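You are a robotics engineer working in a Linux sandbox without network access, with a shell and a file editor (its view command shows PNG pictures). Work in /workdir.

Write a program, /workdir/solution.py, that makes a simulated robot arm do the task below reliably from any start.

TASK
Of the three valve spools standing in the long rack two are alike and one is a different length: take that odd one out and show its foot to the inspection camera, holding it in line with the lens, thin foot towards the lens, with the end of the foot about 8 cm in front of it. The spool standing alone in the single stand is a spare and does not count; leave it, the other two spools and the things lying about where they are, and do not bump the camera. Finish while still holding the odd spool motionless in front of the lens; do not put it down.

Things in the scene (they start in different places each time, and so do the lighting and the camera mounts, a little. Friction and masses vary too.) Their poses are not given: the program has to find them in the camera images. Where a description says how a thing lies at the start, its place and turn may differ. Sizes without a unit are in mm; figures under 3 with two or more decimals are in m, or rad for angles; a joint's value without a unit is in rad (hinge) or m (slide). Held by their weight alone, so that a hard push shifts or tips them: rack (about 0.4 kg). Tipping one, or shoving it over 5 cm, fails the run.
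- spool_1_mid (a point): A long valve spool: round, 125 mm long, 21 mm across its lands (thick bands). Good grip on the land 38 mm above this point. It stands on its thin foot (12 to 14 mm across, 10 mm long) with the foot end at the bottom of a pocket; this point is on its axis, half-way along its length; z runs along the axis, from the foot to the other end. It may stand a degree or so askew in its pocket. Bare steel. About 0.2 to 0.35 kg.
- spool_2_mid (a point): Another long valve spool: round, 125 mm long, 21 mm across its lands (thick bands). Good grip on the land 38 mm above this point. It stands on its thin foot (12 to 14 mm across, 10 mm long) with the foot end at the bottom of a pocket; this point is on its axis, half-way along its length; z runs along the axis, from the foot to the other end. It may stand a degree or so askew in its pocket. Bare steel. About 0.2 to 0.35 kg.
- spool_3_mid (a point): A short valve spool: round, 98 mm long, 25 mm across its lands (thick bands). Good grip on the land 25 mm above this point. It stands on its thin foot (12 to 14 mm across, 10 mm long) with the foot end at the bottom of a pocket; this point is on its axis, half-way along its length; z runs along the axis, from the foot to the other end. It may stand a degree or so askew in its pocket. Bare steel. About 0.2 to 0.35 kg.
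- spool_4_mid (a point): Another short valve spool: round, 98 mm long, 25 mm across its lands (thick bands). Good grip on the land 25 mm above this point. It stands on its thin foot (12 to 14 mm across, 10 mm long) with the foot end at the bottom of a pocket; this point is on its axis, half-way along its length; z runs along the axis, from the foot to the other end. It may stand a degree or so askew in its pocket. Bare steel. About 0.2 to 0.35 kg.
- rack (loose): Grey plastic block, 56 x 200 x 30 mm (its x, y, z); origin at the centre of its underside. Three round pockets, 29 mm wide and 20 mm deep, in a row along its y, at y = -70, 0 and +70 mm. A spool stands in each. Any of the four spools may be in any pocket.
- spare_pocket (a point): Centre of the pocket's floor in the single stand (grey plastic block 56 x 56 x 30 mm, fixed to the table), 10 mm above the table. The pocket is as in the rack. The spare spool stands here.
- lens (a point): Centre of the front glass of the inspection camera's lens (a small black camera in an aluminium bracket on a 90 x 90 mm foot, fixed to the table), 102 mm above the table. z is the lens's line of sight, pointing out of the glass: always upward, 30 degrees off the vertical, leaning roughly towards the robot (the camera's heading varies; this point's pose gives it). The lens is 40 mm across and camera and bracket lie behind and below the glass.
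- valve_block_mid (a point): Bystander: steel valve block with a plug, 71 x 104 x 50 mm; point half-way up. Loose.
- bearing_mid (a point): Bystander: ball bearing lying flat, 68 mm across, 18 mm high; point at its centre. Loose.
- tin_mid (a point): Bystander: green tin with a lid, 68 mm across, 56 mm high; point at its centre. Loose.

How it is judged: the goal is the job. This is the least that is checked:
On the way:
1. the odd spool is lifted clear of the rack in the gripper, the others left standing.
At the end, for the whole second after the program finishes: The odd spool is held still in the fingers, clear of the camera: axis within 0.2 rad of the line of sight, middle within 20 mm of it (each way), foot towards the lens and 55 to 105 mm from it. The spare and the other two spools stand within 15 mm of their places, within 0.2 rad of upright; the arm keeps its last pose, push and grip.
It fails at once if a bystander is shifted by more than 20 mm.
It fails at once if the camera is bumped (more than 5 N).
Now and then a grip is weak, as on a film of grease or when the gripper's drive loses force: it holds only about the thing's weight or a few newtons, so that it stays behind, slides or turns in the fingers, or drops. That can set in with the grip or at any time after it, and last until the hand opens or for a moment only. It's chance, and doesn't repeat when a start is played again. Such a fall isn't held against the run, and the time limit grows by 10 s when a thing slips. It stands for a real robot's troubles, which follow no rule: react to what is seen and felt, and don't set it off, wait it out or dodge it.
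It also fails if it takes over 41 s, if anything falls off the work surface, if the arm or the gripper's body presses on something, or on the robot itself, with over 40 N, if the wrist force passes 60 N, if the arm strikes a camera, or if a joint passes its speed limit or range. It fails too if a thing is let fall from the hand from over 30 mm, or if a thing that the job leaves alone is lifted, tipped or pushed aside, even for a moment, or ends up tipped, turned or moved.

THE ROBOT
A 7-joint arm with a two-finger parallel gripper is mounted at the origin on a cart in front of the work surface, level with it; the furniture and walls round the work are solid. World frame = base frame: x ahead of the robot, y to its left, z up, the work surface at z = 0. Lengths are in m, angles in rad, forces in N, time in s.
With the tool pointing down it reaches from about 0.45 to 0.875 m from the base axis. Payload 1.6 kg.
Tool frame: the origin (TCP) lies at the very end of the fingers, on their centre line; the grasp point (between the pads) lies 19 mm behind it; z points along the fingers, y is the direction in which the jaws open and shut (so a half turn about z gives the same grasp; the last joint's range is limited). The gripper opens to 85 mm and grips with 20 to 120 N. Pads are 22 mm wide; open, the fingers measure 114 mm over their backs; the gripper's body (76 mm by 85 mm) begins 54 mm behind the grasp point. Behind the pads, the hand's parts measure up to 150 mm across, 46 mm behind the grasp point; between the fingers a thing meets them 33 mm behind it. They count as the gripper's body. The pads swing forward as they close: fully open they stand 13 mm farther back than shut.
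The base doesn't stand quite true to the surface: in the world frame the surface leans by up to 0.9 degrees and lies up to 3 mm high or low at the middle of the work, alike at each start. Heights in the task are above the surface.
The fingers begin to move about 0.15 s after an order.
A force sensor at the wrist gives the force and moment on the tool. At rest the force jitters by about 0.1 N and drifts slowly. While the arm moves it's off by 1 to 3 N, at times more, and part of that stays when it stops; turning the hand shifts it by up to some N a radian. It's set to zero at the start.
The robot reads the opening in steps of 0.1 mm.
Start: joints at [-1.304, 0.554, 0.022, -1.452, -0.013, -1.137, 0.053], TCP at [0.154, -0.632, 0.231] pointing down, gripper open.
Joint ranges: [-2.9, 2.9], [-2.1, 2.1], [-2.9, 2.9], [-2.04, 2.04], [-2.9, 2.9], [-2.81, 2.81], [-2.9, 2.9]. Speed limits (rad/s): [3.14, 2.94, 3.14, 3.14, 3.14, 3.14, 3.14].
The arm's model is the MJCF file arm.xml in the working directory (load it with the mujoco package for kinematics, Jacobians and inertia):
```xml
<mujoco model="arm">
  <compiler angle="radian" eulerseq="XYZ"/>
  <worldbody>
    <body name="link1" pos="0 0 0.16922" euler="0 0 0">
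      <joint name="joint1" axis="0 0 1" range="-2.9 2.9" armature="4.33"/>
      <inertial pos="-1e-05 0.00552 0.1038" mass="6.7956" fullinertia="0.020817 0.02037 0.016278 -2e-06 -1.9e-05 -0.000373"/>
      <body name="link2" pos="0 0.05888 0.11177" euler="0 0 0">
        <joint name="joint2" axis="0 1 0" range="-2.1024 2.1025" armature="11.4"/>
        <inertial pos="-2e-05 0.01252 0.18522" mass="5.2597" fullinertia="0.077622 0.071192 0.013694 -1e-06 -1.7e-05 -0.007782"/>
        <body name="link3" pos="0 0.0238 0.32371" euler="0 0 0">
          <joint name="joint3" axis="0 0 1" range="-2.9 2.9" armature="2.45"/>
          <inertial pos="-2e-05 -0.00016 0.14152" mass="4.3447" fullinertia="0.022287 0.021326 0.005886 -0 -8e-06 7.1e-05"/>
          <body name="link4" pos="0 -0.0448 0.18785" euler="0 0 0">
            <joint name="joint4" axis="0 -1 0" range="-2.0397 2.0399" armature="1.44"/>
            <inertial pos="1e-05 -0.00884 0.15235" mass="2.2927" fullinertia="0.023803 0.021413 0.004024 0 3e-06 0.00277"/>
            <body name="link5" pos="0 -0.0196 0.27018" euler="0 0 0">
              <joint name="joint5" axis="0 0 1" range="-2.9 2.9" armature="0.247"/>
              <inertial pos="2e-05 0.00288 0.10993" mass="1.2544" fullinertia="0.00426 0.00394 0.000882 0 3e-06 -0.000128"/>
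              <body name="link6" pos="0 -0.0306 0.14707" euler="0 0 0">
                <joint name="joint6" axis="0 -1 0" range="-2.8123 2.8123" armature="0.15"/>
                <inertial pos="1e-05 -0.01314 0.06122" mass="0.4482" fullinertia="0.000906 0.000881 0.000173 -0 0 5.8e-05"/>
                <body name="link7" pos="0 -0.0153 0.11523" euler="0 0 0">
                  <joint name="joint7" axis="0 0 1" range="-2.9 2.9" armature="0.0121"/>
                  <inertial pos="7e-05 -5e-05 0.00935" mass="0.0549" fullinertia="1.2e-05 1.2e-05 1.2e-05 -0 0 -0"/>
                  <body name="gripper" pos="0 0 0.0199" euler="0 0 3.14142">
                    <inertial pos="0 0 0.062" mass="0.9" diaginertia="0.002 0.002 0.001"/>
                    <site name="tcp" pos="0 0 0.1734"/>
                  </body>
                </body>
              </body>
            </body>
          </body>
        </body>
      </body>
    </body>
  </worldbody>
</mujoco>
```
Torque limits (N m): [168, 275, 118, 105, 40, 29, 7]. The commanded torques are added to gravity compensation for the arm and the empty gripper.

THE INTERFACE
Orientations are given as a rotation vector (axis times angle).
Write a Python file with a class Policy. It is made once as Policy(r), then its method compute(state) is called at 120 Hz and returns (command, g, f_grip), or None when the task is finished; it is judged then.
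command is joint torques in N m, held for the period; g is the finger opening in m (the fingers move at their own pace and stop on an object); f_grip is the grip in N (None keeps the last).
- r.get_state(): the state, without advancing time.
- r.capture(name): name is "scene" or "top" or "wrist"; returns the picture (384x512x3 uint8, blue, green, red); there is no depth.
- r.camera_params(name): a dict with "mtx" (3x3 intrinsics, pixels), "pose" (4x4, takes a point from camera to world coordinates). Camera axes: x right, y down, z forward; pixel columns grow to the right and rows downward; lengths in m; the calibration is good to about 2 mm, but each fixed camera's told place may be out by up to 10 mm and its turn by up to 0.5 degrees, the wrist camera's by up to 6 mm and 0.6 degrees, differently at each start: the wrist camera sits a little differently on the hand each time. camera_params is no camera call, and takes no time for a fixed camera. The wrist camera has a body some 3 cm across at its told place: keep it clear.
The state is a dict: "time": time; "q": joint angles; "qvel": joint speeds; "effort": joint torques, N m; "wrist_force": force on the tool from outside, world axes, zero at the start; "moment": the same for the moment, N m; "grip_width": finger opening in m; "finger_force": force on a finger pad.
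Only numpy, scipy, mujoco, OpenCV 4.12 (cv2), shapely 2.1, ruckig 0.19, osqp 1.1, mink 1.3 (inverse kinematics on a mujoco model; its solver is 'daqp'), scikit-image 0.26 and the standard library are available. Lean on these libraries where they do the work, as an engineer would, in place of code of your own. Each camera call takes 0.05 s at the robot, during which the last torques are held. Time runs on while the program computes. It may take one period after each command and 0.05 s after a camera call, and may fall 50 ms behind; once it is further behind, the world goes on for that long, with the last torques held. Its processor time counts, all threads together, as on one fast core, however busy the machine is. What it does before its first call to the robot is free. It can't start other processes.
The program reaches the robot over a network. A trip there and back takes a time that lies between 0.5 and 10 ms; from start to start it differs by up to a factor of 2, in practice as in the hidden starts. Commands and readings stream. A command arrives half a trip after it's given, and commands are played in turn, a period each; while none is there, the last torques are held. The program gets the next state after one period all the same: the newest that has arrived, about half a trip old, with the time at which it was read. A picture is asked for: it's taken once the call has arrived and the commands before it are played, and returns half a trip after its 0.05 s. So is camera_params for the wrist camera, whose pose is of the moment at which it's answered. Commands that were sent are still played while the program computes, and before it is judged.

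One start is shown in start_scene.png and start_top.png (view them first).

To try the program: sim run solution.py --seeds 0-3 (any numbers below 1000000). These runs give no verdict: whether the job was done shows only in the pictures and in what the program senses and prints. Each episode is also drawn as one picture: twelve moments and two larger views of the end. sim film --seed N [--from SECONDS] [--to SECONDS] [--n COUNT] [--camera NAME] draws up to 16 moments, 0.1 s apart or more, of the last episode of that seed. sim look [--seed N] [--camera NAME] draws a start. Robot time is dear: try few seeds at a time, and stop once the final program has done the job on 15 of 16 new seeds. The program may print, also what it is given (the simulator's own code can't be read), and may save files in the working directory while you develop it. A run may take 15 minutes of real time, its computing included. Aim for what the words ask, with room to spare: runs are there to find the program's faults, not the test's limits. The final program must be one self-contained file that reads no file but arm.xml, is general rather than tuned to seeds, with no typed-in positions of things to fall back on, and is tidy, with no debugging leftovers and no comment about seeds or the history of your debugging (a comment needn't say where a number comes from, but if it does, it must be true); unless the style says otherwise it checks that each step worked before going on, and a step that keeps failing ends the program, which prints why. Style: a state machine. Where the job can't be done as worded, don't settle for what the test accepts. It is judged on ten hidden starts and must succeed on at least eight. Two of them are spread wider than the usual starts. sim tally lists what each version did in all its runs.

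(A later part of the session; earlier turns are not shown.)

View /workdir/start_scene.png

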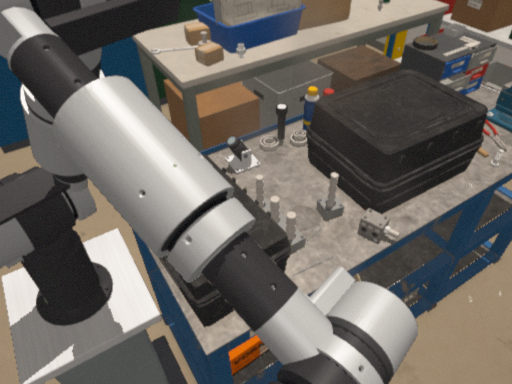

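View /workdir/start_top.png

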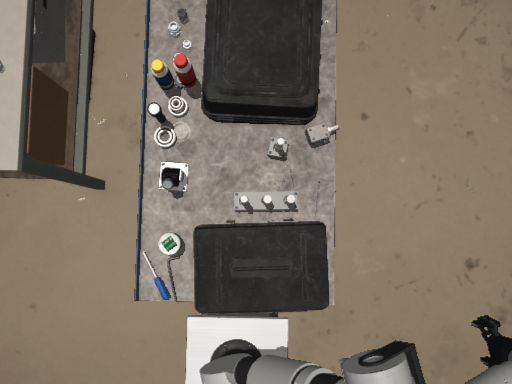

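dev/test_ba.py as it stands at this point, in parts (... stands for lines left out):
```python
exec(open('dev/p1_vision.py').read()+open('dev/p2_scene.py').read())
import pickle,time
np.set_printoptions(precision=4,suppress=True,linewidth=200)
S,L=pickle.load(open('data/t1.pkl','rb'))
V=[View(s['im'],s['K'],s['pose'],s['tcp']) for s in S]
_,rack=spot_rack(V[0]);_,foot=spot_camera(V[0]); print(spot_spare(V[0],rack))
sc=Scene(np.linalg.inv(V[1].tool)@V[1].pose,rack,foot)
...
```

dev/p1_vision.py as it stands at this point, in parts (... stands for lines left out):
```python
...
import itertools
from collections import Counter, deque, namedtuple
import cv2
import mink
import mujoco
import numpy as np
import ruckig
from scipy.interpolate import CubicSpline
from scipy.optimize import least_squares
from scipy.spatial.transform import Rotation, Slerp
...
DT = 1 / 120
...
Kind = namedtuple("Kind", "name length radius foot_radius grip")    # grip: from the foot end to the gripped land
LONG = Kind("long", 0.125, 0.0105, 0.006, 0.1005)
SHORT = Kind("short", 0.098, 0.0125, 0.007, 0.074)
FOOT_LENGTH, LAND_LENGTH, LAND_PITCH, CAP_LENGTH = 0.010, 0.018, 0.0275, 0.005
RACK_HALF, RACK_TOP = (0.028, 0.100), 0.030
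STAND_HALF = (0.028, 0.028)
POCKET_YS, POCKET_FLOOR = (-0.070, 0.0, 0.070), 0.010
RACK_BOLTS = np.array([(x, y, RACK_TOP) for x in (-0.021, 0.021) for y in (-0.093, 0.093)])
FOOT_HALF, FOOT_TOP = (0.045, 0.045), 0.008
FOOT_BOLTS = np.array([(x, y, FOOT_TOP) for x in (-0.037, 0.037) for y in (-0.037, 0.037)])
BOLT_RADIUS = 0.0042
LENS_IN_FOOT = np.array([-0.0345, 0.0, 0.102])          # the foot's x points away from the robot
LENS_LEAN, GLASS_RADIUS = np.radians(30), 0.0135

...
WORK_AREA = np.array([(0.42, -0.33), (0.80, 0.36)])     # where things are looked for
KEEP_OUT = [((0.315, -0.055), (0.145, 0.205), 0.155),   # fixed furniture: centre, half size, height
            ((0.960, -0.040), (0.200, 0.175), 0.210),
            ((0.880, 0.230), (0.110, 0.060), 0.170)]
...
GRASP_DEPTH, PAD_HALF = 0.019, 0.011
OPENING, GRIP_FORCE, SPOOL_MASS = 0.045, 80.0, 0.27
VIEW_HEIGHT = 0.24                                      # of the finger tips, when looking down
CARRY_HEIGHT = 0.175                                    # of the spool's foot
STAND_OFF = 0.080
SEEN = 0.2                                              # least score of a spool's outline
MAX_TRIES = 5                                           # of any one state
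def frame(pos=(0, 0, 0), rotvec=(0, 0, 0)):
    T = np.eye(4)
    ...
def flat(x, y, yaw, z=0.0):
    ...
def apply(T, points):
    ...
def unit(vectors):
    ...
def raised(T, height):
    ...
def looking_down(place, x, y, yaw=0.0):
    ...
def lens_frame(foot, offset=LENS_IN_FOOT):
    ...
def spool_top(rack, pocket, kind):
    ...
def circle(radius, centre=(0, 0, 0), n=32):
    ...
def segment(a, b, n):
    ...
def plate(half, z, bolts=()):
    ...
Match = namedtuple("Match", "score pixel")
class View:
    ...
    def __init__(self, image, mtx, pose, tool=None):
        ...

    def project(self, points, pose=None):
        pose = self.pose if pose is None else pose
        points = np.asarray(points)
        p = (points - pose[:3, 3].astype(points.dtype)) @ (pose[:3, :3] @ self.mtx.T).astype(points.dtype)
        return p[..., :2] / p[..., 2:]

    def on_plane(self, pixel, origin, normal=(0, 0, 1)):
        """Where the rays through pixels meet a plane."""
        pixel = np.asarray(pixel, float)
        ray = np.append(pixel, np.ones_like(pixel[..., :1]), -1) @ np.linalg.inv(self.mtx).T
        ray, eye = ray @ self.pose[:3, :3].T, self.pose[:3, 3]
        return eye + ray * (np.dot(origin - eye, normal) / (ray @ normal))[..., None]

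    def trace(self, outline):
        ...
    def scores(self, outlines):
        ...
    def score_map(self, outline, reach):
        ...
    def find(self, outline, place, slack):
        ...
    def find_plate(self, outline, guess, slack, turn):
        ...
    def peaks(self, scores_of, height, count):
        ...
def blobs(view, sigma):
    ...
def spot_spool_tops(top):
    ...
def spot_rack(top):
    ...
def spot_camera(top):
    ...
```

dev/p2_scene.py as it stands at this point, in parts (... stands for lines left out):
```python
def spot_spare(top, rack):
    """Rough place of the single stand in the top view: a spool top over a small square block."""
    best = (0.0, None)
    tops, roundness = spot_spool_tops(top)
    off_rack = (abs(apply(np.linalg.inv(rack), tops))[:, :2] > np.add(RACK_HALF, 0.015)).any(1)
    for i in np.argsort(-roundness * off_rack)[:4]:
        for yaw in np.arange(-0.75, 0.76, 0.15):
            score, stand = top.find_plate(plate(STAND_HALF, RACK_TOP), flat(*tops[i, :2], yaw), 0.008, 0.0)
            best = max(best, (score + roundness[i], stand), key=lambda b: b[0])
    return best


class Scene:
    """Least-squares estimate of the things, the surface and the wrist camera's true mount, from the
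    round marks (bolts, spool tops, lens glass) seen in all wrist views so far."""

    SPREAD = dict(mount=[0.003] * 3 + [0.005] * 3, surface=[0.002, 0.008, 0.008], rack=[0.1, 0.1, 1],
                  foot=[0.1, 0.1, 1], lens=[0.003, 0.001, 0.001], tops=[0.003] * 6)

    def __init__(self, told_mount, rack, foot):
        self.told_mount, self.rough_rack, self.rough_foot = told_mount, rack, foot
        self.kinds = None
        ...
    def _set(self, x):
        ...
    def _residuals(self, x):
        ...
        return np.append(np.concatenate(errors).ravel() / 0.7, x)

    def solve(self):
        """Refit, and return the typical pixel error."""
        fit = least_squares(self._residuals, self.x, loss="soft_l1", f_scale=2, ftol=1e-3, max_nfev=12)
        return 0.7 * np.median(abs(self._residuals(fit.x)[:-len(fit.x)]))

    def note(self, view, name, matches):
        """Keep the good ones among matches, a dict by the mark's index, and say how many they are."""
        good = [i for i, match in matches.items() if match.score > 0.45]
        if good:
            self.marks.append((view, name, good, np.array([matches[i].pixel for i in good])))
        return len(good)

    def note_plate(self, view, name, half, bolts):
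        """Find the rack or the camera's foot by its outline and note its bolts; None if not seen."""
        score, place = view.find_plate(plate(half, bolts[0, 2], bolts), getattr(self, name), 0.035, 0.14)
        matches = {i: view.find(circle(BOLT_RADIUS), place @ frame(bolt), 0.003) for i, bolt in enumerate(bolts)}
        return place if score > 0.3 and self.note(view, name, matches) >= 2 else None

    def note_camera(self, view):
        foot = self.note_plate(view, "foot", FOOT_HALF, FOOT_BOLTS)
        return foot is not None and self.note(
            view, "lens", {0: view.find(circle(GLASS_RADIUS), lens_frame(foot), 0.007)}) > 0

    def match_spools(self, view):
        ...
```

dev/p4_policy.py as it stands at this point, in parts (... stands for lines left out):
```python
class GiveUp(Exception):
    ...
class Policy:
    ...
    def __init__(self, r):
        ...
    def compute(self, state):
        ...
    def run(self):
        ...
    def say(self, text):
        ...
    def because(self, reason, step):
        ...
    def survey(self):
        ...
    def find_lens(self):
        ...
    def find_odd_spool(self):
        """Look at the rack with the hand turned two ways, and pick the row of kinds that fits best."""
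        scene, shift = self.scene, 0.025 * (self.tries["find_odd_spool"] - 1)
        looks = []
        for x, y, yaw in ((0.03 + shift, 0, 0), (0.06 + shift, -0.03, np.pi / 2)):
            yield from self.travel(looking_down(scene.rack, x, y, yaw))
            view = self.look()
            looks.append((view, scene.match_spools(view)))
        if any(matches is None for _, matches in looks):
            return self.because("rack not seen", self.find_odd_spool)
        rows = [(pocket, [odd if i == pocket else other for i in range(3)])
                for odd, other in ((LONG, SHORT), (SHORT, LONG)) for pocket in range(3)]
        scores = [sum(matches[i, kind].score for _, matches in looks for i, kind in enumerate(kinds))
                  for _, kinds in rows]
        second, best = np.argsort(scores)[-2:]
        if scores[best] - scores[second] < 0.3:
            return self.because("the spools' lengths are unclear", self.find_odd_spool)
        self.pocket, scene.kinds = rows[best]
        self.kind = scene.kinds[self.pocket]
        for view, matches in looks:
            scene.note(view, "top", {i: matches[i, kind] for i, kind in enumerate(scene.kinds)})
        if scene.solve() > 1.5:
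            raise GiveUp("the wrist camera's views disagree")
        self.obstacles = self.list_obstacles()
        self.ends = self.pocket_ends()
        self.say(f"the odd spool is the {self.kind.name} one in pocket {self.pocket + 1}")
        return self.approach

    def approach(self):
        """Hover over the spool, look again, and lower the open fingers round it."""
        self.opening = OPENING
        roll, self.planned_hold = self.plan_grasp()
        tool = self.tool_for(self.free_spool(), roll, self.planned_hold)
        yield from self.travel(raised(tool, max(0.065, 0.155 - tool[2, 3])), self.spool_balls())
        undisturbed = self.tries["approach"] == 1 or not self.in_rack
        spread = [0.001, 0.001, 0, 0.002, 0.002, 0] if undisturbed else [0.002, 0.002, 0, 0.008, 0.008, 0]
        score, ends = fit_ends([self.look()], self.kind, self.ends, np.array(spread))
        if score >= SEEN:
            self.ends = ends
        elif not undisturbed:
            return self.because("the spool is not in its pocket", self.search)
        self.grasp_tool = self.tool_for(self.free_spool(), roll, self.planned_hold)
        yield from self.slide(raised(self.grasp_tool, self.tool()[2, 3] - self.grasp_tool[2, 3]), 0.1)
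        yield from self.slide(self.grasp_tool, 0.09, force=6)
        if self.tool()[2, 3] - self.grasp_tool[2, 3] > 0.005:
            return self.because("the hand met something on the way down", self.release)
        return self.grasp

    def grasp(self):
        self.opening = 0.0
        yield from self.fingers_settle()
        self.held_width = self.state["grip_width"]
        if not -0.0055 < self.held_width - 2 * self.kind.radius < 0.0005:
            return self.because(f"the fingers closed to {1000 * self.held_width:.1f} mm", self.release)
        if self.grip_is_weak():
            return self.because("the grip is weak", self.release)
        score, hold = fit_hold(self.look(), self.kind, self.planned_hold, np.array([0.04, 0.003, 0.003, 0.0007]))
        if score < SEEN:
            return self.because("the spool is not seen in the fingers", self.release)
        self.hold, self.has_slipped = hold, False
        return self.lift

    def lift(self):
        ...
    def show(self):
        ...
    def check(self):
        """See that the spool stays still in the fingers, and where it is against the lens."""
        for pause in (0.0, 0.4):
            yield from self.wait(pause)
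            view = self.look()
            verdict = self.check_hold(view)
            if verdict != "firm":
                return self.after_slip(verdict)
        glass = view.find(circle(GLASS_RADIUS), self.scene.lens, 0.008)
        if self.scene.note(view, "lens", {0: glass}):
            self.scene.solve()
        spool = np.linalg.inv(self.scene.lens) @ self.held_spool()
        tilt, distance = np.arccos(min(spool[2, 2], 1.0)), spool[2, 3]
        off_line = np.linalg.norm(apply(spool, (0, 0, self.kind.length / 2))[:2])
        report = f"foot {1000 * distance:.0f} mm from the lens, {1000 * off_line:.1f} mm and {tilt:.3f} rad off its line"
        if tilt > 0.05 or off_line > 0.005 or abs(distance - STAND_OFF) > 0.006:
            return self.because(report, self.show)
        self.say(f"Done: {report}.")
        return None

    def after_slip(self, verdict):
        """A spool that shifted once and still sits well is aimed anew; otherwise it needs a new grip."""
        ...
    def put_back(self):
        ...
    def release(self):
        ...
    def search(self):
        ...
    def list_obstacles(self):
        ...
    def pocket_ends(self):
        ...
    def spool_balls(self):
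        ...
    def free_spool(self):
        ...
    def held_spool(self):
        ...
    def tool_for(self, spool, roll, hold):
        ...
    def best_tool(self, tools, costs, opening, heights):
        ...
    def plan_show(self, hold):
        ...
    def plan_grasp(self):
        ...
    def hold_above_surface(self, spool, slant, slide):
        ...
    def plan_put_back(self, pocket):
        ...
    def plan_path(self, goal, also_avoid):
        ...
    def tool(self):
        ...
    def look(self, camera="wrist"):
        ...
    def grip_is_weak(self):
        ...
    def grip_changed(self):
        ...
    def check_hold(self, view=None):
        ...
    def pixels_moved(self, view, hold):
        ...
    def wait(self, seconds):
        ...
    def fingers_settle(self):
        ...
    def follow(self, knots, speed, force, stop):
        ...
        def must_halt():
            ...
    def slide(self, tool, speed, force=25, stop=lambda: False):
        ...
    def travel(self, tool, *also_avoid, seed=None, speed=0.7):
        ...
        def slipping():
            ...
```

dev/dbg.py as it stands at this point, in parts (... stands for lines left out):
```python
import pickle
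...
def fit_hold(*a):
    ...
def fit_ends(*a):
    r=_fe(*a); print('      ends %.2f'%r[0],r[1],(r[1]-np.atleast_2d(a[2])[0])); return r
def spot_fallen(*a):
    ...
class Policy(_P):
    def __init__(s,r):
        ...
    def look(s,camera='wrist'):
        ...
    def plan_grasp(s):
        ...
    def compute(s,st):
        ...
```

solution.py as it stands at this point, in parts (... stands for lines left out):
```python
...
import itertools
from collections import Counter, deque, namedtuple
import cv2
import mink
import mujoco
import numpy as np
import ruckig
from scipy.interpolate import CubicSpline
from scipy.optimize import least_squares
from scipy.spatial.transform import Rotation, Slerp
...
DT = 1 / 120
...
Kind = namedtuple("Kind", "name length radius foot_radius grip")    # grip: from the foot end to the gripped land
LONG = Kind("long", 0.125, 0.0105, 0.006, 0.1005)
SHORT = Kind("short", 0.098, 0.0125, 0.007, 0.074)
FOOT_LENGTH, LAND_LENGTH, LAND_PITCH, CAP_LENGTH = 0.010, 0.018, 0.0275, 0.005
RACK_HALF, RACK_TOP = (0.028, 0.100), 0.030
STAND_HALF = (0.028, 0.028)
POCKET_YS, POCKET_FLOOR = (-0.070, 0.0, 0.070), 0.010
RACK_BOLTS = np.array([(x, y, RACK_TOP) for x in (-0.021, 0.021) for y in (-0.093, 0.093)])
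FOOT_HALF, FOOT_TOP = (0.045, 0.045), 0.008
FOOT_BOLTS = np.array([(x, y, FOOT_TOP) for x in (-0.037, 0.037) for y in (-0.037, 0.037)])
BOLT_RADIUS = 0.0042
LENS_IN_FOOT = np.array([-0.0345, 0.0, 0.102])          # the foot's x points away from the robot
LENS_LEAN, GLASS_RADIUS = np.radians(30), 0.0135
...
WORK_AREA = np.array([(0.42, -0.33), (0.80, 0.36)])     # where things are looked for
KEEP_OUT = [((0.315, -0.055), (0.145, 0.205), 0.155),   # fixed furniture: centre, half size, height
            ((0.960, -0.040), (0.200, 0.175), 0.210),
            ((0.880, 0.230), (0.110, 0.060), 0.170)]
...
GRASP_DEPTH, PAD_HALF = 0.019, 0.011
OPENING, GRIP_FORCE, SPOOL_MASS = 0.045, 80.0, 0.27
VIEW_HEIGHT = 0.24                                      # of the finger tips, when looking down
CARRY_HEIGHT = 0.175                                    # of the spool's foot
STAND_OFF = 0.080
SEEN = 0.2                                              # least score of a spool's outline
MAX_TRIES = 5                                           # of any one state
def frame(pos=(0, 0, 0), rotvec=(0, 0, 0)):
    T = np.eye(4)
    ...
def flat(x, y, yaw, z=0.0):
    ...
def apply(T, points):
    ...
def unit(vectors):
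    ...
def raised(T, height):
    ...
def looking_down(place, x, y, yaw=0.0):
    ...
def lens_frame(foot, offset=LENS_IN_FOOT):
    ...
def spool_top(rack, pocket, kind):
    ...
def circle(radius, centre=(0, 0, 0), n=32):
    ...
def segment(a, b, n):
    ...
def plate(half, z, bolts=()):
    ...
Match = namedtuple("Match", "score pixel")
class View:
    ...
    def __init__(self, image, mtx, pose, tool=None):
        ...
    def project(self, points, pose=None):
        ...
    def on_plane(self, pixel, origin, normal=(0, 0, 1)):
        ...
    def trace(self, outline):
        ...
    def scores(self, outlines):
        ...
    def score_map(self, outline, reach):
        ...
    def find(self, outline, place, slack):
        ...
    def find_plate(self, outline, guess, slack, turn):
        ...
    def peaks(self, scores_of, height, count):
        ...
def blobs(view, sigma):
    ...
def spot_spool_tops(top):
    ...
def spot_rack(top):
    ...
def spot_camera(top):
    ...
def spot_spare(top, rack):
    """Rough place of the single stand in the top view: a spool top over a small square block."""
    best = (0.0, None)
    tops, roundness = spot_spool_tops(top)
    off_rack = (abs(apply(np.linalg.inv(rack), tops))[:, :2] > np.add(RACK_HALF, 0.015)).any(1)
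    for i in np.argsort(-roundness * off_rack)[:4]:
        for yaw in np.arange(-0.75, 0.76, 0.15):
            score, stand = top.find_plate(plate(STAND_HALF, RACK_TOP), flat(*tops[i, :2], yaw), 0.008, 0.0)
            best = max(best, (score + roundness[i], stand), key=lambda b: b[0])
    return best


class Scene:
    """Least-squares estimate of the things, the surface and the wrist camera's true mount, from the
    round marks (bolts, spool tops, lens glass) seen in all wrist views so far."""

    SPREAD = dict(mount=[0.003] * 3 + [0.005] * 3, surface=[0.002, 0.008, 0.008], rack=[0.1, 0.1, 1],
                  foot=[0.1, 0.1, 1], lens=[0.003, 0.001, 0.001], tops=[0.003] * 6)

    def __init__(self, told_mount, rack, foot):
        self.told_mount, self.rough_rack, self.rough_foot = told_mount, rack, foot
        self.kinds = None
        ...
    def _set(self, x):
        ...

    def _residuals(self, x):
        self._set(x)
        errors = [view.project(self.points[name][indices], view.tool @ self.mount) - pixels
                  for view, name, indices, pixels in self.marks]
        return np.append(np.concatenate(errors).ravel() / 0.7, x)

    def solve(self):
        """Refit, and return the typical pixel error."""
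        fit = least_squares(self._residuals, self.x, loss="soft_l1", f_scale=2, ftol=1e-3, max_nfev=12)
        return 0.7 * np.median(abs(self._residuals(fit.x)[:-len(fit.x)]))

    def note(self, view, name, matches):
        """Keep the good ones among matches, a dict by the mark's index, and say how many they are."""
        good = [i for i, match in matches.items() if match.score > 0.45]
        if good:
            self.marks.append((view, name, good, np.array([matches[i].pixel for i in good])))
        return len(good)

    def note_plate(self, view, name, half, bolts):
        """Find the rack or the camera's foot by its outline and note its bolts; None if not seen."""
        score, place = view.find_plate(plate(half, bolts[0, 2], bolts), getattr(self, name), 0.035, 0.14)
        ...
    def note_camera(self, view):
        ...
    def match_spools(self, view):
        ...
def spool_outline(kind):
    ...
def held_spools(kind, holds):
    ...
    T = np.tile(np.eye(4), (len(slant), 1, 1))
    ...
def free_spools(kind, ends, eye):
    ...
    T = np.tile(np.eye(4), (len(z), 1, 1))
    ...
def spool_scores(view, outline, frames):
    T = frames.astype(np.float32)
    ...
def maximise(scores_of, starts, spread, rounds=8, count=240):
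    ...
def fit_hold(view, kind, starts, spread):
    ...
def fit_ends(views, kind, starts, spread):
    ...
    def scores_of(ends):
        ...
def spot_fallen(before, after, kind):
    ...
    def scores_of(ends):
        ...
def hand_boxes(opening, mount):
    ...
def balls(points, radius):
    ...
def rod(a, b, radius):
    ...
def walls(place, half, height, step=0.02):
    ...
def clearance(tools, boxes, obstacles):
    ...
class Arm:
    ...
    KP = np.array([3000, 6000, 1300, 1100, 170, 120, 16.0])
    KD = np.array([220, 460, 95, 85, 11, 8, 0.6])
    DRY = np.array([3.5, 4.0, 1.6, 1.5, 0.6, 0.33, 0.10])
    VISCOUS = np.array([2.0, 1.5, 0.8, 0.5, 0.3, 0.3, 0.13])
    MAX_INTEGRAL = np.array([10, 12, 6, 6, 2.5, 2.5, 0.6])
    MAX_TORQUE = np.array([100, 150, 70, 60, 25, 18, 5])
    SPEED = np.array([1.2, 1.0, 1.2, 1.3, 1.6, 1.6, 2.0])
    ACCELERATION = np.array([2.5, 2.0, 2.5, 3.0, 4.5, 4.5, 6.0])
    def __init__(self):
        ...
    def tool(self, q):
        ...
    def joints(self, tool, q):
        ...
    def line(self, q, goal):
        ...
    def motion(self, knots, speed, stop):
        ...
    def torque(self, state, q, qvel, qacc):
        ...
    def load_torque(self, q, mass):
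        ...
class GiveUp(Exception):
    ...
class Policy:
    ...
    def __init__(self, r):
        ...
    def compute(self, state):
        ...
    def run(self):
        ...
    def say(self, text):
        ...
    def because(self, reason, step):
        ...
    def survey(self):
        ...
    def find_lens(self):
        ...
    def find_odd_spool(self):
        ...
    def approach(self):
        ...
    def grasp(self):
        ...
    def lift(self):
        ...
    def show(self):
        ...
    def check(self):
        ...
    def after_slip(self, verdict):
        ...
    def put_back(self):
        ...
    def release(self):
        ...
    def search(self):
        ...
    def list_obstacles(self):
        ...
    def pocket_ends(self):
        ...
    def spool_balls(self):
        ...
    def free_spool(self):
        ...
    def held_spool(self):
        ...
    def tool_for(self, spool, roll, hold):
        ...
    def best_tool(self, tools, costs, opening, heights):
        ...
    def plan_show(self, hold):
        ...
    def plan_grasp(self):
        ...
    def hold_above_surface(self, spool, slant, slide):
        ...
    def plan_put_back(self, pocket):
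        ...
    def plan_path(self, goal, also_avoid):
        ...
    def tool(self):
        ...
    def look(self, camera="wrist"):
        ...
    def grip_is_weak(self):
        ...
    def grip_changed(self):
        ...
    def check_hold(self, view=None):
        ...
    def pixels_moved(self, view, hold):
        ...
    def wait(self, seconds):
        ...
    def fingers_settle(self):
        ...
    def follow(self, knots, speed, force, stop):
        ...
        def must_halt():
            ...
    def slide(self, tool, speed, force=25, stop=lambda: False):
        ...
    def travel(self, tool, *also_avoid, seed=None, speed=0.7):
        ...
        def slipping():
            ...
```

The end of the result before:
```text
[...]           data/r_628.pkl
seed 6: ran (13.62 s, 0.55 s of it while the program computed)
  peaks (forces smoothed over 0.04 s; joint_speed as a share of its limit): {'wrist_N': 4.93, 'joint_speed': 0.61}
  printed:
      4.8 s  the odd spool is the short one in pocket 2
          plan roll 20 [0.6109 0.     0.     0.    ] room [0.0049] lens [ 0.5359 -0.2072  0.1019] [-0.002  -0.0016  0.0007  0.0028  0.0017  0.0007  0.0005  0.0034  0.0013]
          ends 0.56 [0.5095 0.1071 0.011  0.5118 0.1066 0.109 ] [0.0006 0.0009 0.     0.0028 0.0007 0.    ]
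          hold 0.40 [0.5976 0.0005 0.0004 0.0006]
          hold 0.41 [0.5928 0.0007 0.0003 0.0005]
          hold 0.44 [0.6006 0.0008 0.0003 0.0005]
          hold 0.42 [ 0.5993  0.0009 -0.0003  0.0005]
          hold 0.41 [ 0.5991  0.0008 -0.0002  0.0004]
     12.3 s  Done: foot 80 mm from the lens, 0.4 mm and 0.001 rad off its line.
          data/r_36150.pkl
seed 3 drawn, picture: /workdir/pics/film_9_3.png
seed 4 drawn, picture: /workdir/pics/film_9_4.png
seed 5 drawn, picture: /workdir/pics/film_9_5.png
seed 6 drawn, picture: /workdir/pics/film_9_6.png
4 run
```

```bash
cd /workdir; cat > dev/test_ba2.py <<'E'
exec(open('solution.py').read())
import pickle,time,sys
np.set_printoptions(precision=4,suppress=True,linewidth=200)
for f,kinds in (('35444',[LONG,LONG,SHORT]),('58514',[SHORT,LONG,SHORT]),('628',[LONG,SHORT,SHORT]),('36150',[LONG,SHORT,LONG])):
    S,L,I=pickle.load(open(f'data/r_{f}.pkl','rb'))
    V=[View(s['im'],s['K'],s['pose'],s['tcp']) for s in S]
    _,rack=spot_rack(V[0]);_,foot=spot_camera(V[0])
    sc=Scene(np.linalg.inv(V[1].tool)@V[1].pose,rack,foot); sc.kinds=kinds
    sc.note_camera(V[1])
    for i in (2,3):
        m=sc.match_spools(V[i]);print([round(m[k].score,2) for k in m])
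        sc.note(V[i],'top',{j:m[j,sc.kinds[j]] for j in range(3)})
    print(sc.solve(),(sc.x*sc.spread)[:9])
    t=time.time();fit=least_squares(sc._residuals,sc.x*0,method='lm'); r=sc._residuals(fit.x); print(fit.nfev,time.time()-t,0.7*np.median(abs(r[:-24])),0.7*abs(r[:-24]).max(),(sc.x*sc.spread))
    V[4].pose=V[4].tool@sc.mount
    for j in range(3):
        m=V[4].find(circle(kinds[j].radius),frame(sc.points['top'][j]),0.007); print(j,round(m.score,2),m.pixel-V[4].project(sc.points['top'][j]))
E
python dev/test_ba2.py
```

```text
[0.74, 0.23, 0.67, 0.28, 0.14, 0.65]
[0.69, 0.19, 0.57, 0.52, 0.18, 0.6]
0.3892435983237803 [-0.     -0.0006 -0.0001  0.0005  0.0001  0.      0.      0.0003  0.0003]
5 0.02081894874572754 0.2288753794032914 2.1052611576159066 [-0.002  -0.0019  0.0006 -0.0023  0.0059  0.0019  0.0005  0.0041  0.0069 -0.0029  0.0071 -0.005   0.0011  0.0081 -0.0624  0.     -0.0001  0.      0.0008  0.0006  0.0011  0.0003  0.0011 -0.0006]
0 0.18 [ 7.1128 -2.2767]
1 0.11 [-0.9967 11.9806]
2 0.46 [-2.1611 -6.3307]
[0.04, 0.67, 0.52, 0.49, 0.04, 0.63]
[0.09, 0.35, 0.59, 0.55, 0.75, 0.62]
0.5486297812477687 [-0.0003 -0.0002 -0.0017  0.0009  0.0002  0.0001 -0.0007  0.0013  0.0015]
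5 0.0212552547454834 0.1819580526701543 0.48258977906596107 [-0.0016 -0.     -0.0053 -0.0005  0.0026  0.0009 -0.0023  0.0063  0.0032  0.0115 -0.0075 -0.0152  0.0093 -0.0026  0.0308 -0.0001 -0.      0.      0.0012  0.0012  0.0009  0.0002  0.0013  0.0006]
0 0.84 [ 2.9382 -6.7563]
1 0.8 [-0.1066 -4.9665]
2 0.8 [ 0.436  -2.9367]
[0.66, 0.36, 0.07, 0.54, 0.05, 0.63]
[0.74, 0.36, 0.78, 0.63, 0.45, 0.64]
0.6498270121304035 [-0.0011  0.0019 -0.0005 -0.0015 -0.0008 -0.0001 -0.0004  0.0014  0.0004]
5 0.020466327667236328 0.2524848950677523 1.0444649414341143 [-0.0029  0.0031 -0.0024 -0.0013  0.0014  0.0008 -0.0014  0.0067  0.0018  0.0053 -0.0013 -0.0001  0.0009  0.0009 -0.0609 -0.0003  0.0002 -0.      0.001   0.0012  0.0011  0.0003  0.0007 -0.0012]
0 0.8 [ 1.9264 -6.0591]
1 0.66 [ 0.7385 -3.946 ]
2 0.47 [-0.773  -2.0821]
[0.81, 0.29, 0.1, 0.75, 0.89, 0.31]
[0.92, 0.31, 0.65, 0.84, 0.79, 0.71]
0.11796839487749367 [-0.002  -0.0016  0.0007  0.0028  0.0017  0.0007  0.0005  0.0034  0.0013]
5 0.02048349380493164 0.1258769989657793 0.4151631140185259 [-0.002  -0.0016  0.0006  0.0027  0.0014  0.0006  0.0005  0.003   0.0013  0.002   0.0049 -0.0122 -0.0013  0.0038  0.0451  0.     -0.0003  0.      0.0006 -0.0001  0.0005 -0.0004  0.0003 -0.0002]
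0 0.92 [ 2.2915 -5.3529]
1 0.92 [ 0.809  -4.6204]
2 0.57 [ 0.5914 -3.8693]
```

```bash
cd /workdir; python - <<'E'
s=open('dev/p2_scene.py').read()
a=s.index('    def solve(self):'); b=s.index('    def note(self')
s=s[:a]+'''    def solve(self):
        """Refit, giving less weight to marks that lie far off, and return the typical pixel error."""
        weights = 1.0
        for _ in range(2):
            fit = least_squares(lambda x: weights * self._residuals(x), self.x, method="lm", xtol=1e-4)
            errors = self._residuals(fit.x)[:-len(fit.x)]
            weights = np.append(1 / np.sqrt(1 + errors ** 2 / 2), np.ones(len(fit.x)))
        return self.PIXEL_NOISE * np.median(abs(errors))

'''+s[b:]
s=s.replace('/ 0.7, x)','/ self.PIXEL_NOISE, x)').replace('    SPREAD = dict','    PIXEL_NOISE = 0.5\n    SPREAD = dict')
open('dev/p2_scene.py','w').write(s)
E
cat > dev/mk.sh <<'E'
cat dev/p1_vision.py dev/p2_scene.py dev/p2b_spool.py dev/p3_arm.py dev/p4_policy.py > solution.py
cat solution.py dev/dbg.py > dev/run.py
E
sh dev/mk.sh
cat > dev/test_ba3.py <<'E'
exec(open('solution.py').read())
import pickle,time,sys
np.set_printoptions(precision=4,suppress=True,linewidth=200)
SC=[]
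for f,kinds in (('r_35444',[LONG,LONG,SHORT]),('r_58514',[SHORT,LONG,SHORT]),('r_628',[LONG,SHORT,SHORT]),('r_36150',[LONG,SHORT,LONG]),('t2_8762',[LONG,SHORT,LONG]),('t2_3479',[LONG,SHORT,SHORT]),('t2_3760',[LONG,SHORT,SHORT])):
    S=pickle.load(open(f'data/{f}.pkl','rb'))[0]
    V=[View(s['im'],s['K'],s['pose'],s['tcp']) for s in S]
    _,rack=spot_rack(V[0]);_,foot=spot_camera(V[0])
    sc=Scene(np.linalg.inv(V[1].tool)@V[1].pose,rack,foot); sc.kinds=kinds
    sc.note_camera(V[1])
    M=[sc.match_spools(V[i]) for i in (2,3)]
    sc.solve()
    for i in (2,3): V[i].pose=V[i].tool@sc.mount
    t=time.time()
    print([k.name for k in kinds],[round(fit_ends(V[2:4],k,np.r_[spool_top(sc.rack,j,k)[:3,3]-(0,0,k.length),spool_top(sc.rack,j,k)[:3,3]],np.array([.001,.001,0,.0015,.0015,0]))[0].item(),2) for j in range(3) for k in (LONG,SHORT)],time.time()-t)
    for i,m in zip((2,3),M): sc.note(V[i],'top',{j:m[j,sc.kinds[j]] for j in range(3)})
    sc.solve()
    V[4].pose=V[4].tool@sc.mount
    sc.note(V[4],'top',{j:V[4].find(circle(kinds[j].radius),frame(sc.points['top'][j]),0.007) for j in range(3)})
    sc.note(V[4],'rack',{j:V[4].find(circle(BOLT_RADIUS),frame(sc.points['rack'][j]),0.006) for j in range(4)})
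    k=-2 if f[0]=='t' else -1
    V[k].pose=V[k].tool@sc.mount
    sc.note(V[k],'lens',{0:V[k].find(circle(GLASS_RADIUS),sc.lens,0.008)})
    sc.note(V[k],'foot',{j:V[k].find(circle(BOLT_RADIUS),frame(sc.points['foot'][j]),0.006) for j in (0,1)})
    print(sc.solve(),(sc.x*sc.spread)[:9]); SC.append(sc)
RB,FB=RACK_BOLTS.copy(),FOOT_BOLTS.copy()
def setp(p):
    global RACK_BOLTS,FOOT_BOLTS
    RACK_BOLTS=RB+np.sign(RB)*p[:3]*1e-3; FOOT_BOLTS=FB+np.sign(FB)*p[[3,3,4]]*1e-3
def res(z):
    setp(z[:5]); r=np.concatenate([sc._residuals(z[5+24*i:29+24*i]) for i,sc in enumerate(SC)])
    return np.sign(r)*np.sqrt(4*(np.sqrt(1+r*r/2)-1))
z0=np.r_[np.zeros(5),np.concatenate([s.x for s in SC])]; print((res(z0)**2).sum())
fit=least_squares(res,z0,method='lm',max_nfev=3000); print(fit.x[:5],(res(fit.x)**2).sum())
for sc in SC: print((sc.x*sc.spread)[np.r_[0:9,15:24]])
for sc in SC[:3]:
  for view,name,ind,pix in sc.marks: print(name,ind,(view.project(sc.points[name][ind],view.tool@sc.mount)-pix).round(1).ravel())
E
python dev/test_ba3.py
```

```text
['long', 'long', 'short'] [0.4, 0.23, 0.42, 0.27, 0.29, 0.38] 0.2292797565460205
0.1411915270933548 [-0.0017 -0.0012  0.0022  0.003   0.0044  0.004  -0.0025  0.0075  0.0019]
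['short', 'long', 'short'] [0.23, 0.48, 0.41, 0.29, 0.33, 0.46] 0.2311699390411377
0.17408919372176967 [-0.0018  0.0005 -0.0024  0.0032  0.0034  0.0044 -0.0046  0.01    0.0012]
['long', 'short', 'short'] [0.47, 0.28, 0.3, 0.4, 0.38, 0.45] 0.2363755702972412
0.21994776423865403 [-0.0029  0.0036 -0.0009  0.0017  0.0016 -0.0025 -0.0034  0.0113  0.0006]
['long', 'short', 'long'] [0.48, 0.28, 0.38, 0.46, 0.46, 0.32] 0.2402968406677246
0.09460093274115877 [-0.0025 -0.001   0.0037  0.007   0.0028  0.0031 -0.0021  0.0063 -0.0014]
['long', 'short', 'long'] [0.53, 0.24, 0.23, 0.48, 0.48, 0.34] 0.24218106269836426
0.1686367743080197 [-0.0019 -0.0032 -0.0027  0.0059 -0.0017 -0.0008 -0.0008  0.0026 -0.0029]
['long', 'short', 'short'] [0.52, 0.3, 0.23, 0.52, 0.28, 0.46] 0.2333371639251709
0.16406224046046702 [ 0.0031 -0.0027 -0.0007  0.0056  0.0023  0.0014 -0.0022  0.0077 -0.001 ]
['long', 'short', 'short'] [0.49, 0.27, 0.2, 0.52, 0.32, 0.49] 0.2363419532775879
0.12547064373978856 [-0.0025 -0.0031 -0.0002  0.0064  0.0045  0.0025 -0.002   0.0046  0.0037]
184.2742818601584
[ 0.0589 -0.2731  1.1561  0.01   -0.3624] 167.73619262259473
[-0.0016 -0.002   0.0033  0.0014  0.0043  0.0043 -0.0038  0.0079  0.0032 -0.0002  0.0001  0.0001  0.0003  0.0004  0.0006  0.0007  0.0006  0.0006]
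[-0.0018 -0.0007 -0.0016  0.0005  0.0032  0.005  -0.0058  0.01    0.0018  0.0001  0.0004  0.      0.0008  0.0007  0.001   0.0004  0.0009  0.0006]
[-0.0031  0.0028  0.      0.      0.0021 -0.0024 -0.0043  0.0115  0.0017 -0.0003  0.0006  0.0001  0.0005  0.0008  0.0009  0.0002  0.0008 -0.0004]
[-0.0028 -0.0014  0.0039  0.0058  0.0035  0.0041 -0.0027  0.0054  0.0004 -0.0002 -0.     -0.      0.0004 -0.      0.0004 -0.0003  0.0001 -0.0004]
[-0.0019 -0.0038 -0.0022  0.0042 -0.0015  0.     -0.0015  0.0025 -0.001  -0.0004  0.0002 -0.0002  0.0003  0.0002  0.0003  0.0002  0.0003  0.0005]
[ 0.003  -0.0036 -0.0002  0.0029  0.0025  0.0001 -0.0028  0.0077 -0.0008  0.      0.0003  0.0001  0.0007 -0.0002  0.0006 -0.0002  0.0007 -0.0002]
[-0.0025 -0.0037  0.0002  0.0049  0.0047  0.0028 -0.0024  0.0043  0.0045 -0.0007 -0.0006 -0.0002  0.0007  0.0001  0.0004 -0.0005  0.0003 -0.0001]
foot [0, 1, 2, 3] [-0.3 -0.3  0.3 -0.1  0.   0.1 -0.1  0. ]
lens [0] [ 0.  -0.1]
rack [2, 3] [0.1 0.2 0.1 0.6]
rack [1, 2, 3] [ 2.5  3.6  0.1 -0.3  0.  -0.6]
top [0, 1, 2] [ 0.2  0.1  0.  -0.6 -0.7 -0.4]
top [0, 1, 2] [ 0.1 -0.2 -0.5 -0.  -0.5 -0.1]
top [2] [0.3 0.4]
rack [1, 2, 3] [-0.3  0.1 -0.  -0.   0.1 -0.2]
lens [0] [0.  0.1]
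foot [0, 1] [0.  0.2 0.1 0. ]
foot [0, 1, 2, 3] [-0.3  0.1 -0.1  0.1  0.1 -0.  -0.1 -0. ]
lens [0] [-0.1 -0. ]
rack [2, 3] [ 0.   0.  -0.7  0.3]
rack [1, 3] [ 0.   0.2  0.6 -0.2]
top [0, 1, 2] [ 0.6  0.3 -0.2 -0.8  0.4 -0.1]
top [1, 2] [-0.1  0.  -0.5 -0. ]
top [0, 1, 2] [-0.2  0.1  0.3  0.1 -0.4  0. ]
rack [3] [ 0.3 -0.2]
lens [0] [0.1 0. ]
foot [0, 1] [ 0.1 -0.1  0.1 -0.1]
foot [0, 1, 2, 3] [-0.6  0.   0.4  0.3  0.1 -0.2 -0.  -0.1]
lens [0] [ 0.2 -0.1]
rack [2, 3] [-0.3  0.   0.3  0.8]
rack [1, 2, 3] [ 0.3  0.6  0.2 -0.3  0.2 -0.6]
top [0, 1, 2] [-0.  -0.1 -0.6 -0.4  0.6 -0.5]
top [0, 1, 2] [-0.3  0.6 -0.3  1.  -0.1 -1.6]
top [0, 1, 2] [-0.3  0.1 -0.   0.2  0.5 -0.3]
rack [0, 2, 3] [ 0.1 -0.1  0.3 -0.1 -0.4  0.5]
lens [0] [-0.1  0.1]
foot [0, 1] [-0.1  0.   0.  -0.1]
```

```bash
cd /workdir; python - <<'E'
s=open('dev/p1_vision.py').read()
s=s.replace('[(x, y, RACK_TOP) for x in (-0.021, 0.021) for y in (-0.093, 0.093)]','[(x, y, RACK_TOP + 0.0012) for x in (-0.021, 0.021) for y in (-0.0927, 0.0927)]')
open('dev/p1_vision.py','w').write(s)
s=open('dev/p2_scene.py').read()
s=s.replace('surface=[0.002,','surface=[0.003,')
s=s.replace('''    def note_camera(''','''    def note_known(self, view, name, radii):
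        """Note those marks of a thing that are in view, looking for them where the estimate has them."""
        self.note(view, name, {i: view.find(circle(radius), frame(self.points[name][i]), 0.006)
                               for i, radius in radii.items() if view.shows(self.points[name][i])})

    def note_camera(''')
s=s.replace('''    def note(self, view''','''    def refine(self, *views):
        """Refit, and bring the poses of some wrist views up to date."""
        error = self.solve()
        for view in views:
            view.pose = view.tool @ self.mount
        return error

    def note(self, view''')
# merge solve and refine
a=s.index('    def refine(self'); b=s.index('    def note(self')
s=s[:a]+s[b:]
s=s.replace('''        return self.PIXEL_NOISE * np.median''','''        for view, *_ in self.marks:
            view.pose = view.tool @ self.mount
        return self.PIXEL_NOISE * np.median''')
open('dev/p2_scene.py','w').write(s)
s=open('dev/p1_vision.py').read()
s=s.replace('''    def on_plane(''','''    def shows(self, point):
        pixel = self.project(point)
        return (pixel > 10).all() and (pixel < np.array(self.grey.shape[::-1]) - 10).all()

    def on_plane(''')
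open('dev/p1_vision.py','w').write(s)
s=open('dev/p4_policy.py').read()
s=s.replace('(0.06 + shift, -0.03, np.pi / 2)','(0.075, -0.03 + shift, np.pi / 2)')
a=s.index('        rows = [(pocket'); b=s.index('        self.pocket, scene.kinds')
s=s[:a]+'''        scene.solve()
        evidence = {}
        for i, kind in itertools.product(range(3), (LONG, SHORT)):
            ends = apply(spool_top(scene.rack, i, kind), [(0, 0, -kind.length), (0, 0, 0)]).ravel()
            whole, _ = fit_ends([view for view, _ in looks], kind, ends, np.array([1, 1, 0, 1.5, 1.5, 0]) / 1000)
            evidence[i, kind] = 3 * whole + sum(matches[i, kind].score for _, matches in looks)
        rows = [(pocket, [odd if i == pocket else other for i in range(3)])
                for odd, other in ((LONG, SHORT), (SHORT, LONG)) for pocket in range(3)]
        scores = [sum(evidence[place] for place in enumerate(kinds)) for _, kinds in rows]
        second, best = np.argsort(scores)[-2:]
        if scores[best] - scores[second] < 0.4:
            return self.because("the spools' lengths are unclear", self.find_odd_spool)
'''+s[b:]
s=s.replace('''in pocket {self.pocket + 1}")''','''in pocket {self.pocket + 1} "
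                 f"(margin {scores[best] - scores[second]:.2f})")''')
a=s.index('        undisturbed = '); b=s.index('        self.grasp_tool = self.tool_for')
s=s[:a]+'''        view, scene = self.look(), self.scene
        if self.tries["grasp"] == 0:
            scene.note_known(view, "rack", dict.fromkeys(range(4), BOLT_RADIUS))
            scene.note_known(view, "top", {i: kind.radius for i, kind in enumerate(scene.kinds)})
            scene.solve()
            self.ends = self.pocket_ends()
        elif self.in_rack:
            score, self.ends = fit_ends([view], self.kind, self.ends, np.array([2, 2, 0, 8, 8, 0]) / 1000)
            if score < SEEN:
                return self.because("the spool is not in its pocket", self.search)
'''+s[b:]
s=s.replace('''        if not -0.0055 < self.held_width - 2 * self.kind.radius < 0.0005:
            return self.because(f"the fingers closed to {1000 * self.held_width:.1f} mm", self.release)
        if self.grip_is_weak():
            return self.because("the grip is weak", self.release)
''','''        if not -0.0055 < self.held_width - 2 * self.kind.radius < 0.0005 or self.grip_is_weak():
            return self.because(f"poor grip: {1000 * self.held_width:.1f} mm, "
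                                f"{self.state['finger_force']:.0f} N", self.release)
''')
open('dev/p4_policy.py','w').write(s)
s=open('dev/dbg.py').read()
s=s.replace("r=_fe(*a); print(","r=_fe(*a)\n    if a[3][0]!=0.001: print(").replace("[0])); return r","[0]))\n    return r")
open('dev/dbg.py','w').write(s)
E
sh dev/mk.sh; sim run dev/run.py --seeds 7-14 | grep -v drawn
```

```text
seed 7: ran (14.05 s, 0.89 s of it while the program computed)
  peaks (forces smoothed over 0.04 s; joint_speed as a share of its limit): {'wrist_N': 5.32, 'joint_speed': 0.61}
  printed:
      5.2 s  the odd spool is the long one in pocket 3 (margin 1.61)
          plan roll -10 [0.5236 0.     0.     0.    ] room [0.0199] lens [0.5273 0.1509 0.1022] [ 0.0021 -0.0018 -0.0014  0.0023 -0.0028 -0.001  -0.0009  0.0073  0.0012]
          hold 0.43 [ 0.4889 -0.0009  0.0015  0.0004]
          hold 0.47 [ 0.4886 -0.0006  0.0012  0.0004]
          hold 0.45 [ 0.4861 -0.0008  0.0016  0.0004]
          hold 0.35 [ 0.5002  0.0001 -0.0003  0.0007]
          hold 0.34 [ 0.4968 -0.0001 -0.      0.0007]
     12.6 s  Done: foot 80 mm from the lens, 0.7 mm and 0.001 rad off its line.
          data/r_2187.pkl
seed 8: ran (13.67 s, 1.02 s of it while the program computed)
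  peaks (forces smoothed over 0.04 s; joint_speed as a share of its limit): {'wrist_N': 4.72, 'joint_speed': 0.61}
  printed:
      4.9 s  the odd spool is the long one in pocket 1 (margin 1.40)
          plan roll 40 [0.5236 0.     0.     0.    ] room [0.0235] lens [ 0.6009 -0.2117  0.1006] [ 0.0008 -0.0026 -0.0016  0.0013 -0.0012 -0.0004 -0.0008  0.0025  0.0008]
          hold 0.44 [ 0.5014  0.0003 -0.0011 -0.0006]
          hold 0.41 [ 0.4919  0.0002 -0.0009 -0.0006]
          hold 0.44 [ 0.4976 -0.0006  0.0017 -0.0006]
          hold 0.44 [ 0.4976 -0.0006  0.0017 -0.0006]
          hold 0.37 [ 0.4914 -0.0004  0.0004 -0.0006]
          hold 0.36 [ 0.4974  0.0003 -0.0011 -0.0007]
     12.3 s  Done: foot 80 mm from the lens, 0.7 mm and 0.001 rad off its line.
          data/r_74157.pkl
seed 9: ran (30.75 s, 1.59 s of it while the program computed)
  peaks (forces smoothed over 0.04 s; joint_speed as a share of its limit): {'wrist_N': 8.82, 'joint_speed': 0.61}
  printed:
      5.2 s  the odd spool is the long one in pocket 1 (margin 1.24)
          plan roll -40 [0.5236 0.     0.     0.    ] room [0.0234] lens [0.5446 0.1618 0.1028] [-0.003  -0.0007 -0.0006 -0.0015 -0.0013 -0.0001 -0.0004  0.0076  0.0012]
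          hold 0.31 [ 0.5754  0.0012 -0.005   0.0008]
          hold 0.30 [ 0.576   0.0014 -0.0014  0.0011]
          hold 0.34 [-0.3533  0.0173  0.0085 -0.0005]
     10.7 s  the spool slipped as it was lifted; next: release
          plan roll -40 [0.5236 0.     0.     0.    ] room [0.0239] lens [0.5447 0.1617 0.1009] [-0.0035 -0.0013  0.0016 -0.0014  0.0004 -0.0019 -0.0028  0.0103  0.0019]
          ends 0.54 [ 0.5471 -0.1856  0.0053  0.5477 -0.1848  0.1303] [-0.0014 -0.0028  0.     -0.001  -0.0007  0.    ]
          hold 0.32 [ 0.4964 -0.0006  0.0025  0.0004]
          hold 0.30 [0.5087 0.0013 0.0022 0.0011]
          hold 0.32 [-0.3163  0.0187  0.0095 -0.0004]
     15.8 s  the spool slipped as it was lifted; next: release
          plan roll -40 [0.5236 0.     0.     0.    ] room [0.0241] lens [0.5447 0.1617 0.1009] [-0.0035 -0.0013  0.0016 -0.0014  0.0004 -0.0019 -0.0028  0.0103  0.0019]
          ends 0.21 [ 0.5465 -0.187   0.0053  0.5895 -0.1985  0.1303] [-0.0005 -0.0014  0.      0.0418 -0.0137  0.    ]
     20.3 s  poor grip: 0.0 mm, 0 N; next: release
          plan roll -50 [0.5236 0.     0.     0.    ] room [0.0375] lens [0.5447 0.1617 0.1009] [-0.0035 -0.0013  0.0016 -0.0014  0.0004 -0.0019 -0.0028  0.0103  0.0019]
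          ends 0.15 [ 0.543  -0.1816  0.0053  0.5969 -0.208   0.1303] [-0.0036  0.0054  0.      0.0074 -0.0094  0.    ]
     22.4 s  the spool is not in its pocket; next: search
          fallen 0.17 [ 0.6283 -0.0353  0.0105  0.5144 -0.1051  0.0105]
     24.8 s  no spool lies on the surface; next: approach
          plan roll -40 [0.5236 0.     0.     0.    ] room [0.0239] lens [0.5447 0.1617 0.1009] [-0.0035 -0.0013  0.0016 -0.0014  0.0004 -0.0019 -0.0028  0.0103  0.0019]
          ends 0.16 [ 0.5459 -0.1852  0.0053  0.5599 -0.1671  0.1303] [-0.0025 -0.0024  0.      0.0112  0.017   0.    ]
     26.7 s  the spool is not in its pocket; next: search
          fallen 0.17 [ 0.616  -0.0425  0.0105  0.5265 -0.0977  0.0105]
     29.1 s  no spool lies on the surface; next: approach
     29.1 s  Gave up: step 'approach' keeps failing.
          data/r_69189.pkl
seed 10: ran (14.02 s, 1.03 s of it while the program computed)
  peaks (forces smoothed over 0.04 s; joint_speed as a share of its limit): {'wrist_N': 4.85, 'joint_speed': 0.61}
  printed:
      5.1 s  the odd spool is the long one in pocket 3 (margin 1.81)
          plan roll 0 [0.5236 0.     0.     0.    ] room [0.0202] lens [0.6169 0.0947 0.0997] [ 0.0034 -0.0029 -0.0039  0.0036  0.0029  0.0005 -0.0029  0.0078 -0.0001]
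          hold 0.43 [ 0.4807 -0.001   0.0009  0.0003]
          hold 0.42 [ 0.4908 -0.0008  0.0012  0.0002]
          hold 0.48 [ 0.4918 -0.0008  0.0011  0.0002]
          hold 0.48 [ 0.4918 -0.0008  0.0011  0.0002]
          hold 0.41 [ 0.4894 -0.0009  0.0009  0.0002]
          hold 0.41 [ 0.4906 -0.0008  0.0008  0.0002]
     12.6 s  Done: foot 80 mm from the lens, 0.2 mm and 0.001 rad off its line.
          data/r_6527.pkl
seed 11: ran (29.46 s, 1.72 s of it while the program computed)
  peaks (forces smoothed over 0.04 s; joint_speed as a share of its limit): {'wrist_N': 5.38, 'joint_speed': 0.61}
  printed:
      4.8 s  the odd spool is the long one in pocket 1 (margin 1.10)
          plan roll 0 [0.5236 0.     0.     0.    ] room [0.0203] lens [ 0.535  -0.2161  0.0993] [-0.0033 -0.005  -0.0035  0.0022 -0.0024 -0.0003 -0.002   0.0046  0.004 ]
          hold 0.40 [ 0.4799  0.0012 -0.0033 -0.0003]
          hold 0.41 [ 0.4844 -0.0006  0.0013 -0.0002]
          hold 0.41 [ 0.4844 -0.0006  0.0013 -0.0002]
     10.0 s  the spool slipped as it was lifted; next: release
          plan roll 0 [0.5236 0.     0.     0.    ] room [0.0204] lens [ 0.5351 -0.2163  0.099 ] [-0.0022 -0.005  -0.0032  0.0027 -0.0052 -0.0032 -0.0026  0.0014 -0.0004]
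          ends 0.57 [0.5209 0.062  0.0074 0.5225 0.0613 0.1324] [-0.0018  0.0005  0.     -0.0002 -0.      0.    ]
          hold 0.41 [ 0.4958  0.0013 -0.0035 -0.0004]
          hold 0.42 [ 0.4991 -0.0004  0.0013 -0.0002]
          hold 0.43 [ 0.5554  0.0018 -0.0057  0.0001]
     15.1 s  the spool slipped as it was lifted; next: release
          plan roll 0 [0.5236 0.     0.     0.    ] room [0.0203] lens [ 0.5351 -0.2163  0.099 ] [-0.0022 -0.005  -0.0032  0.0027 -0.0052 -0.0032 -0.0026  0.0014 -0.0004]
          ends 0.57 [0.5206 0.0621 0.0074 0.5223 0.0615 0.1324] [-0.0003  0.0002  0.     -0.0001  0.0002  0.    ]
          hold 0.41 [ 0.4979  0.0014 -0.0036 -0.0005]
          hold 0.43 [ 0.4996 -0.0004  0.0014 -0.0002]
          hold 0.43 [ 0.4996 -0.0004  0.0014 -0.0002]
     20.3 s  the spool slipped as it was lifted; next: release
          plan roll 0 [0.5236 0.     0.     0.    ] room [0.0202] lens [ 0.5351 -0.2163  0.099 ] [-0.0022 -0.005  -0.0032  0.0027 -0.0052 -0.0032 -0.0026  0.0014 -0.0004]
          ends 0.56 [0.5202 0.0626 0.0074 0.5221 0.0616 0.1324] [-0.0004  0.0005  0.     -0.0002  0.0001  0.    ]
          hold 0.40 [ 0.5088  0.0006 -0.0016 -0.0002]
          hold 0.40 [ 0.5039 -0.0004  0.0012 -0.0001]
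          hold 0.40 [ 0.5024 -0.0005  0.0014 -0.0001]
          hold 0.41 [ 0.5011 -0.0007  0.0017 -0.    ]
          hold 0.41 [ 0.5404  0.0024 -0.0045  0.0003]
          hold 0.40 [ 0.5048  0.0015 -0.0035 -0.0005]
          hold 0.40 [ 0.5048  0.0015 -0.0035 -0.0005]
          hold 0.41 [ 0.5064  0.0015 -0.0036 -0.0004]
          hold 0.41 [ 0.5064  0.0015 -0.0036 -0.0004]
     27.9 s  Done: foot 80 mm from the lens, 0.3 mm and 0.000 rad off its line.
          data/r_97337.pkl
seed 12: ran (14.26 s, 0.88 s of it while the program computed)
  peaks (forces smoothed over 0.04 s; joint_speed as a share of its limit): {'wrist_N': 5.9, 'joint_speed': 0.61}
  printed:
      5.3 s  the odd spool is the short one in pocket 3 (margin 0.78)
          plan roll 50 [0.5236 0.     0.     0.    ] room [0.02] lens [0.5308 0.157  0.1033] [-0.0009  0.0011  0.0005  0.0017  0.0043  0.0013  0.0002  0.0053  0.0034]
          hold 0.43 [ 0.4996 -0.0003  0.0004 -0.0006]
          hold 0.42 [ 0.4955 -0.0001  0.     -0.0005]
          hold 0.51 [ 0.4975 -0.0002  0.0004 -0.0005]
          hold 0.42 [ 0.4982 -0.0002  0.0002 -0.0004]
          hold 0.42 [ 0.4987 -0.0001  0.0001 -0.0004]
     12.8 s  Done: foot 80 mm from the lens, 0.6 mm and 0.001 rad off its line.
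          data/r_40359.pkl
seed 13: ran (19.96 s, 0.87 s of it while the program computed)
  peaks (forces smoothed over 0.04 s; joint_speed as a share of its limit): {'wrist_N': 8.99, 'joint_speed': 0.61}
  printed:
      5.1 s  the odd spool is the short one in pocket 2 (margin 1.65)
          plan roll -70 [0.3491 0.     0.     0.    ] room [0.0011] lens [0.5787 0.0861 0.1022] [-0.0032 -0.0006 -0.0004 -0.0009 -0.0038 -0.0008 -0.0002  0.0046  0.0016]
          hold 0.19 [ 0.2936  0.0046 -0.0075  0.0012]
      9.9 s  the spool is not seen in the fingers; next: release
          plan roll 20 [0.5236 0.     0.     0.    ] room [0.0011] lens [0.5786 0.086  0.0999] [-0.0035 -0.0017  0.0018 -0.0025 -0.0024 -0.0031 -0.0027  0.0063  0.002 ]
          ends 0.43 [ 0.6111 -0.1732  0.0062  0.6133 -0.173   0.1041] [-0.0014 -0.0005  0.      0.0006  0.0003  0.    ]
          hold 0.35 [ 0.5242  0.0002  0.0001 -0.0001]
          hold 0.38 [ 0.522   0.0003  0.0001 -0.0001]
          hold 0.39 [ 0.5187  0.0002  0.0002 -0.0001]
          hold 0.34 [ 0.5222  0.0001 -0.0002 -0.0001]
          hold 0.34 [ 0.5217  0.0001 -0.0001 -0.0001]
     18.5 s  Done: foot 80 mm from the lens, 0.4 mm and 0.000 rad off its line.
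          data/r_29983.pkl
seed 14: ran (13.83 s, 0.94 s of it while the program computed)
  peaks (forces smoothed over 0.04 s; joint_speed as a share of its limit): {'wrist_N': 4.52, 'joint_speed': 0.61}
  printed:
      4.7 s  the odd spool is the short one in pocket 2 (margin 0.96)
          plan roll 20 [0.6981 0.     0.     0.    ] room [0.0053] lens [ 0.6342 -0.1213  0.1007] [-0.0021 -0.0031 -0.0015  0.0007  0.0026  0.001  -0.0006  0.0052  0.0023]
          hold 0.32 [ 0.6926  0.0002 -0.0033  0.0004]
          hold 0.37 [ 0.7045  0.0003 -0.0035  0.0004]
          hold 0.39 [ 0.6658  0.0002 -0.0002  0.0004]
          hold 0.39 [ 0.6658  0.0002 -0.0002  0.0004]
          hold 0.36 [ 0.6935  0.0003 -0.003   0.0003]
          hold 0.36 [ 0.6958  0.0003 -0.0031  0.0003]
     12.4 s  Done: foot 80 mm from the lens, 0.3 mm and 0.000 rad off its line.
          data/r_51276.pkl
8 run
```

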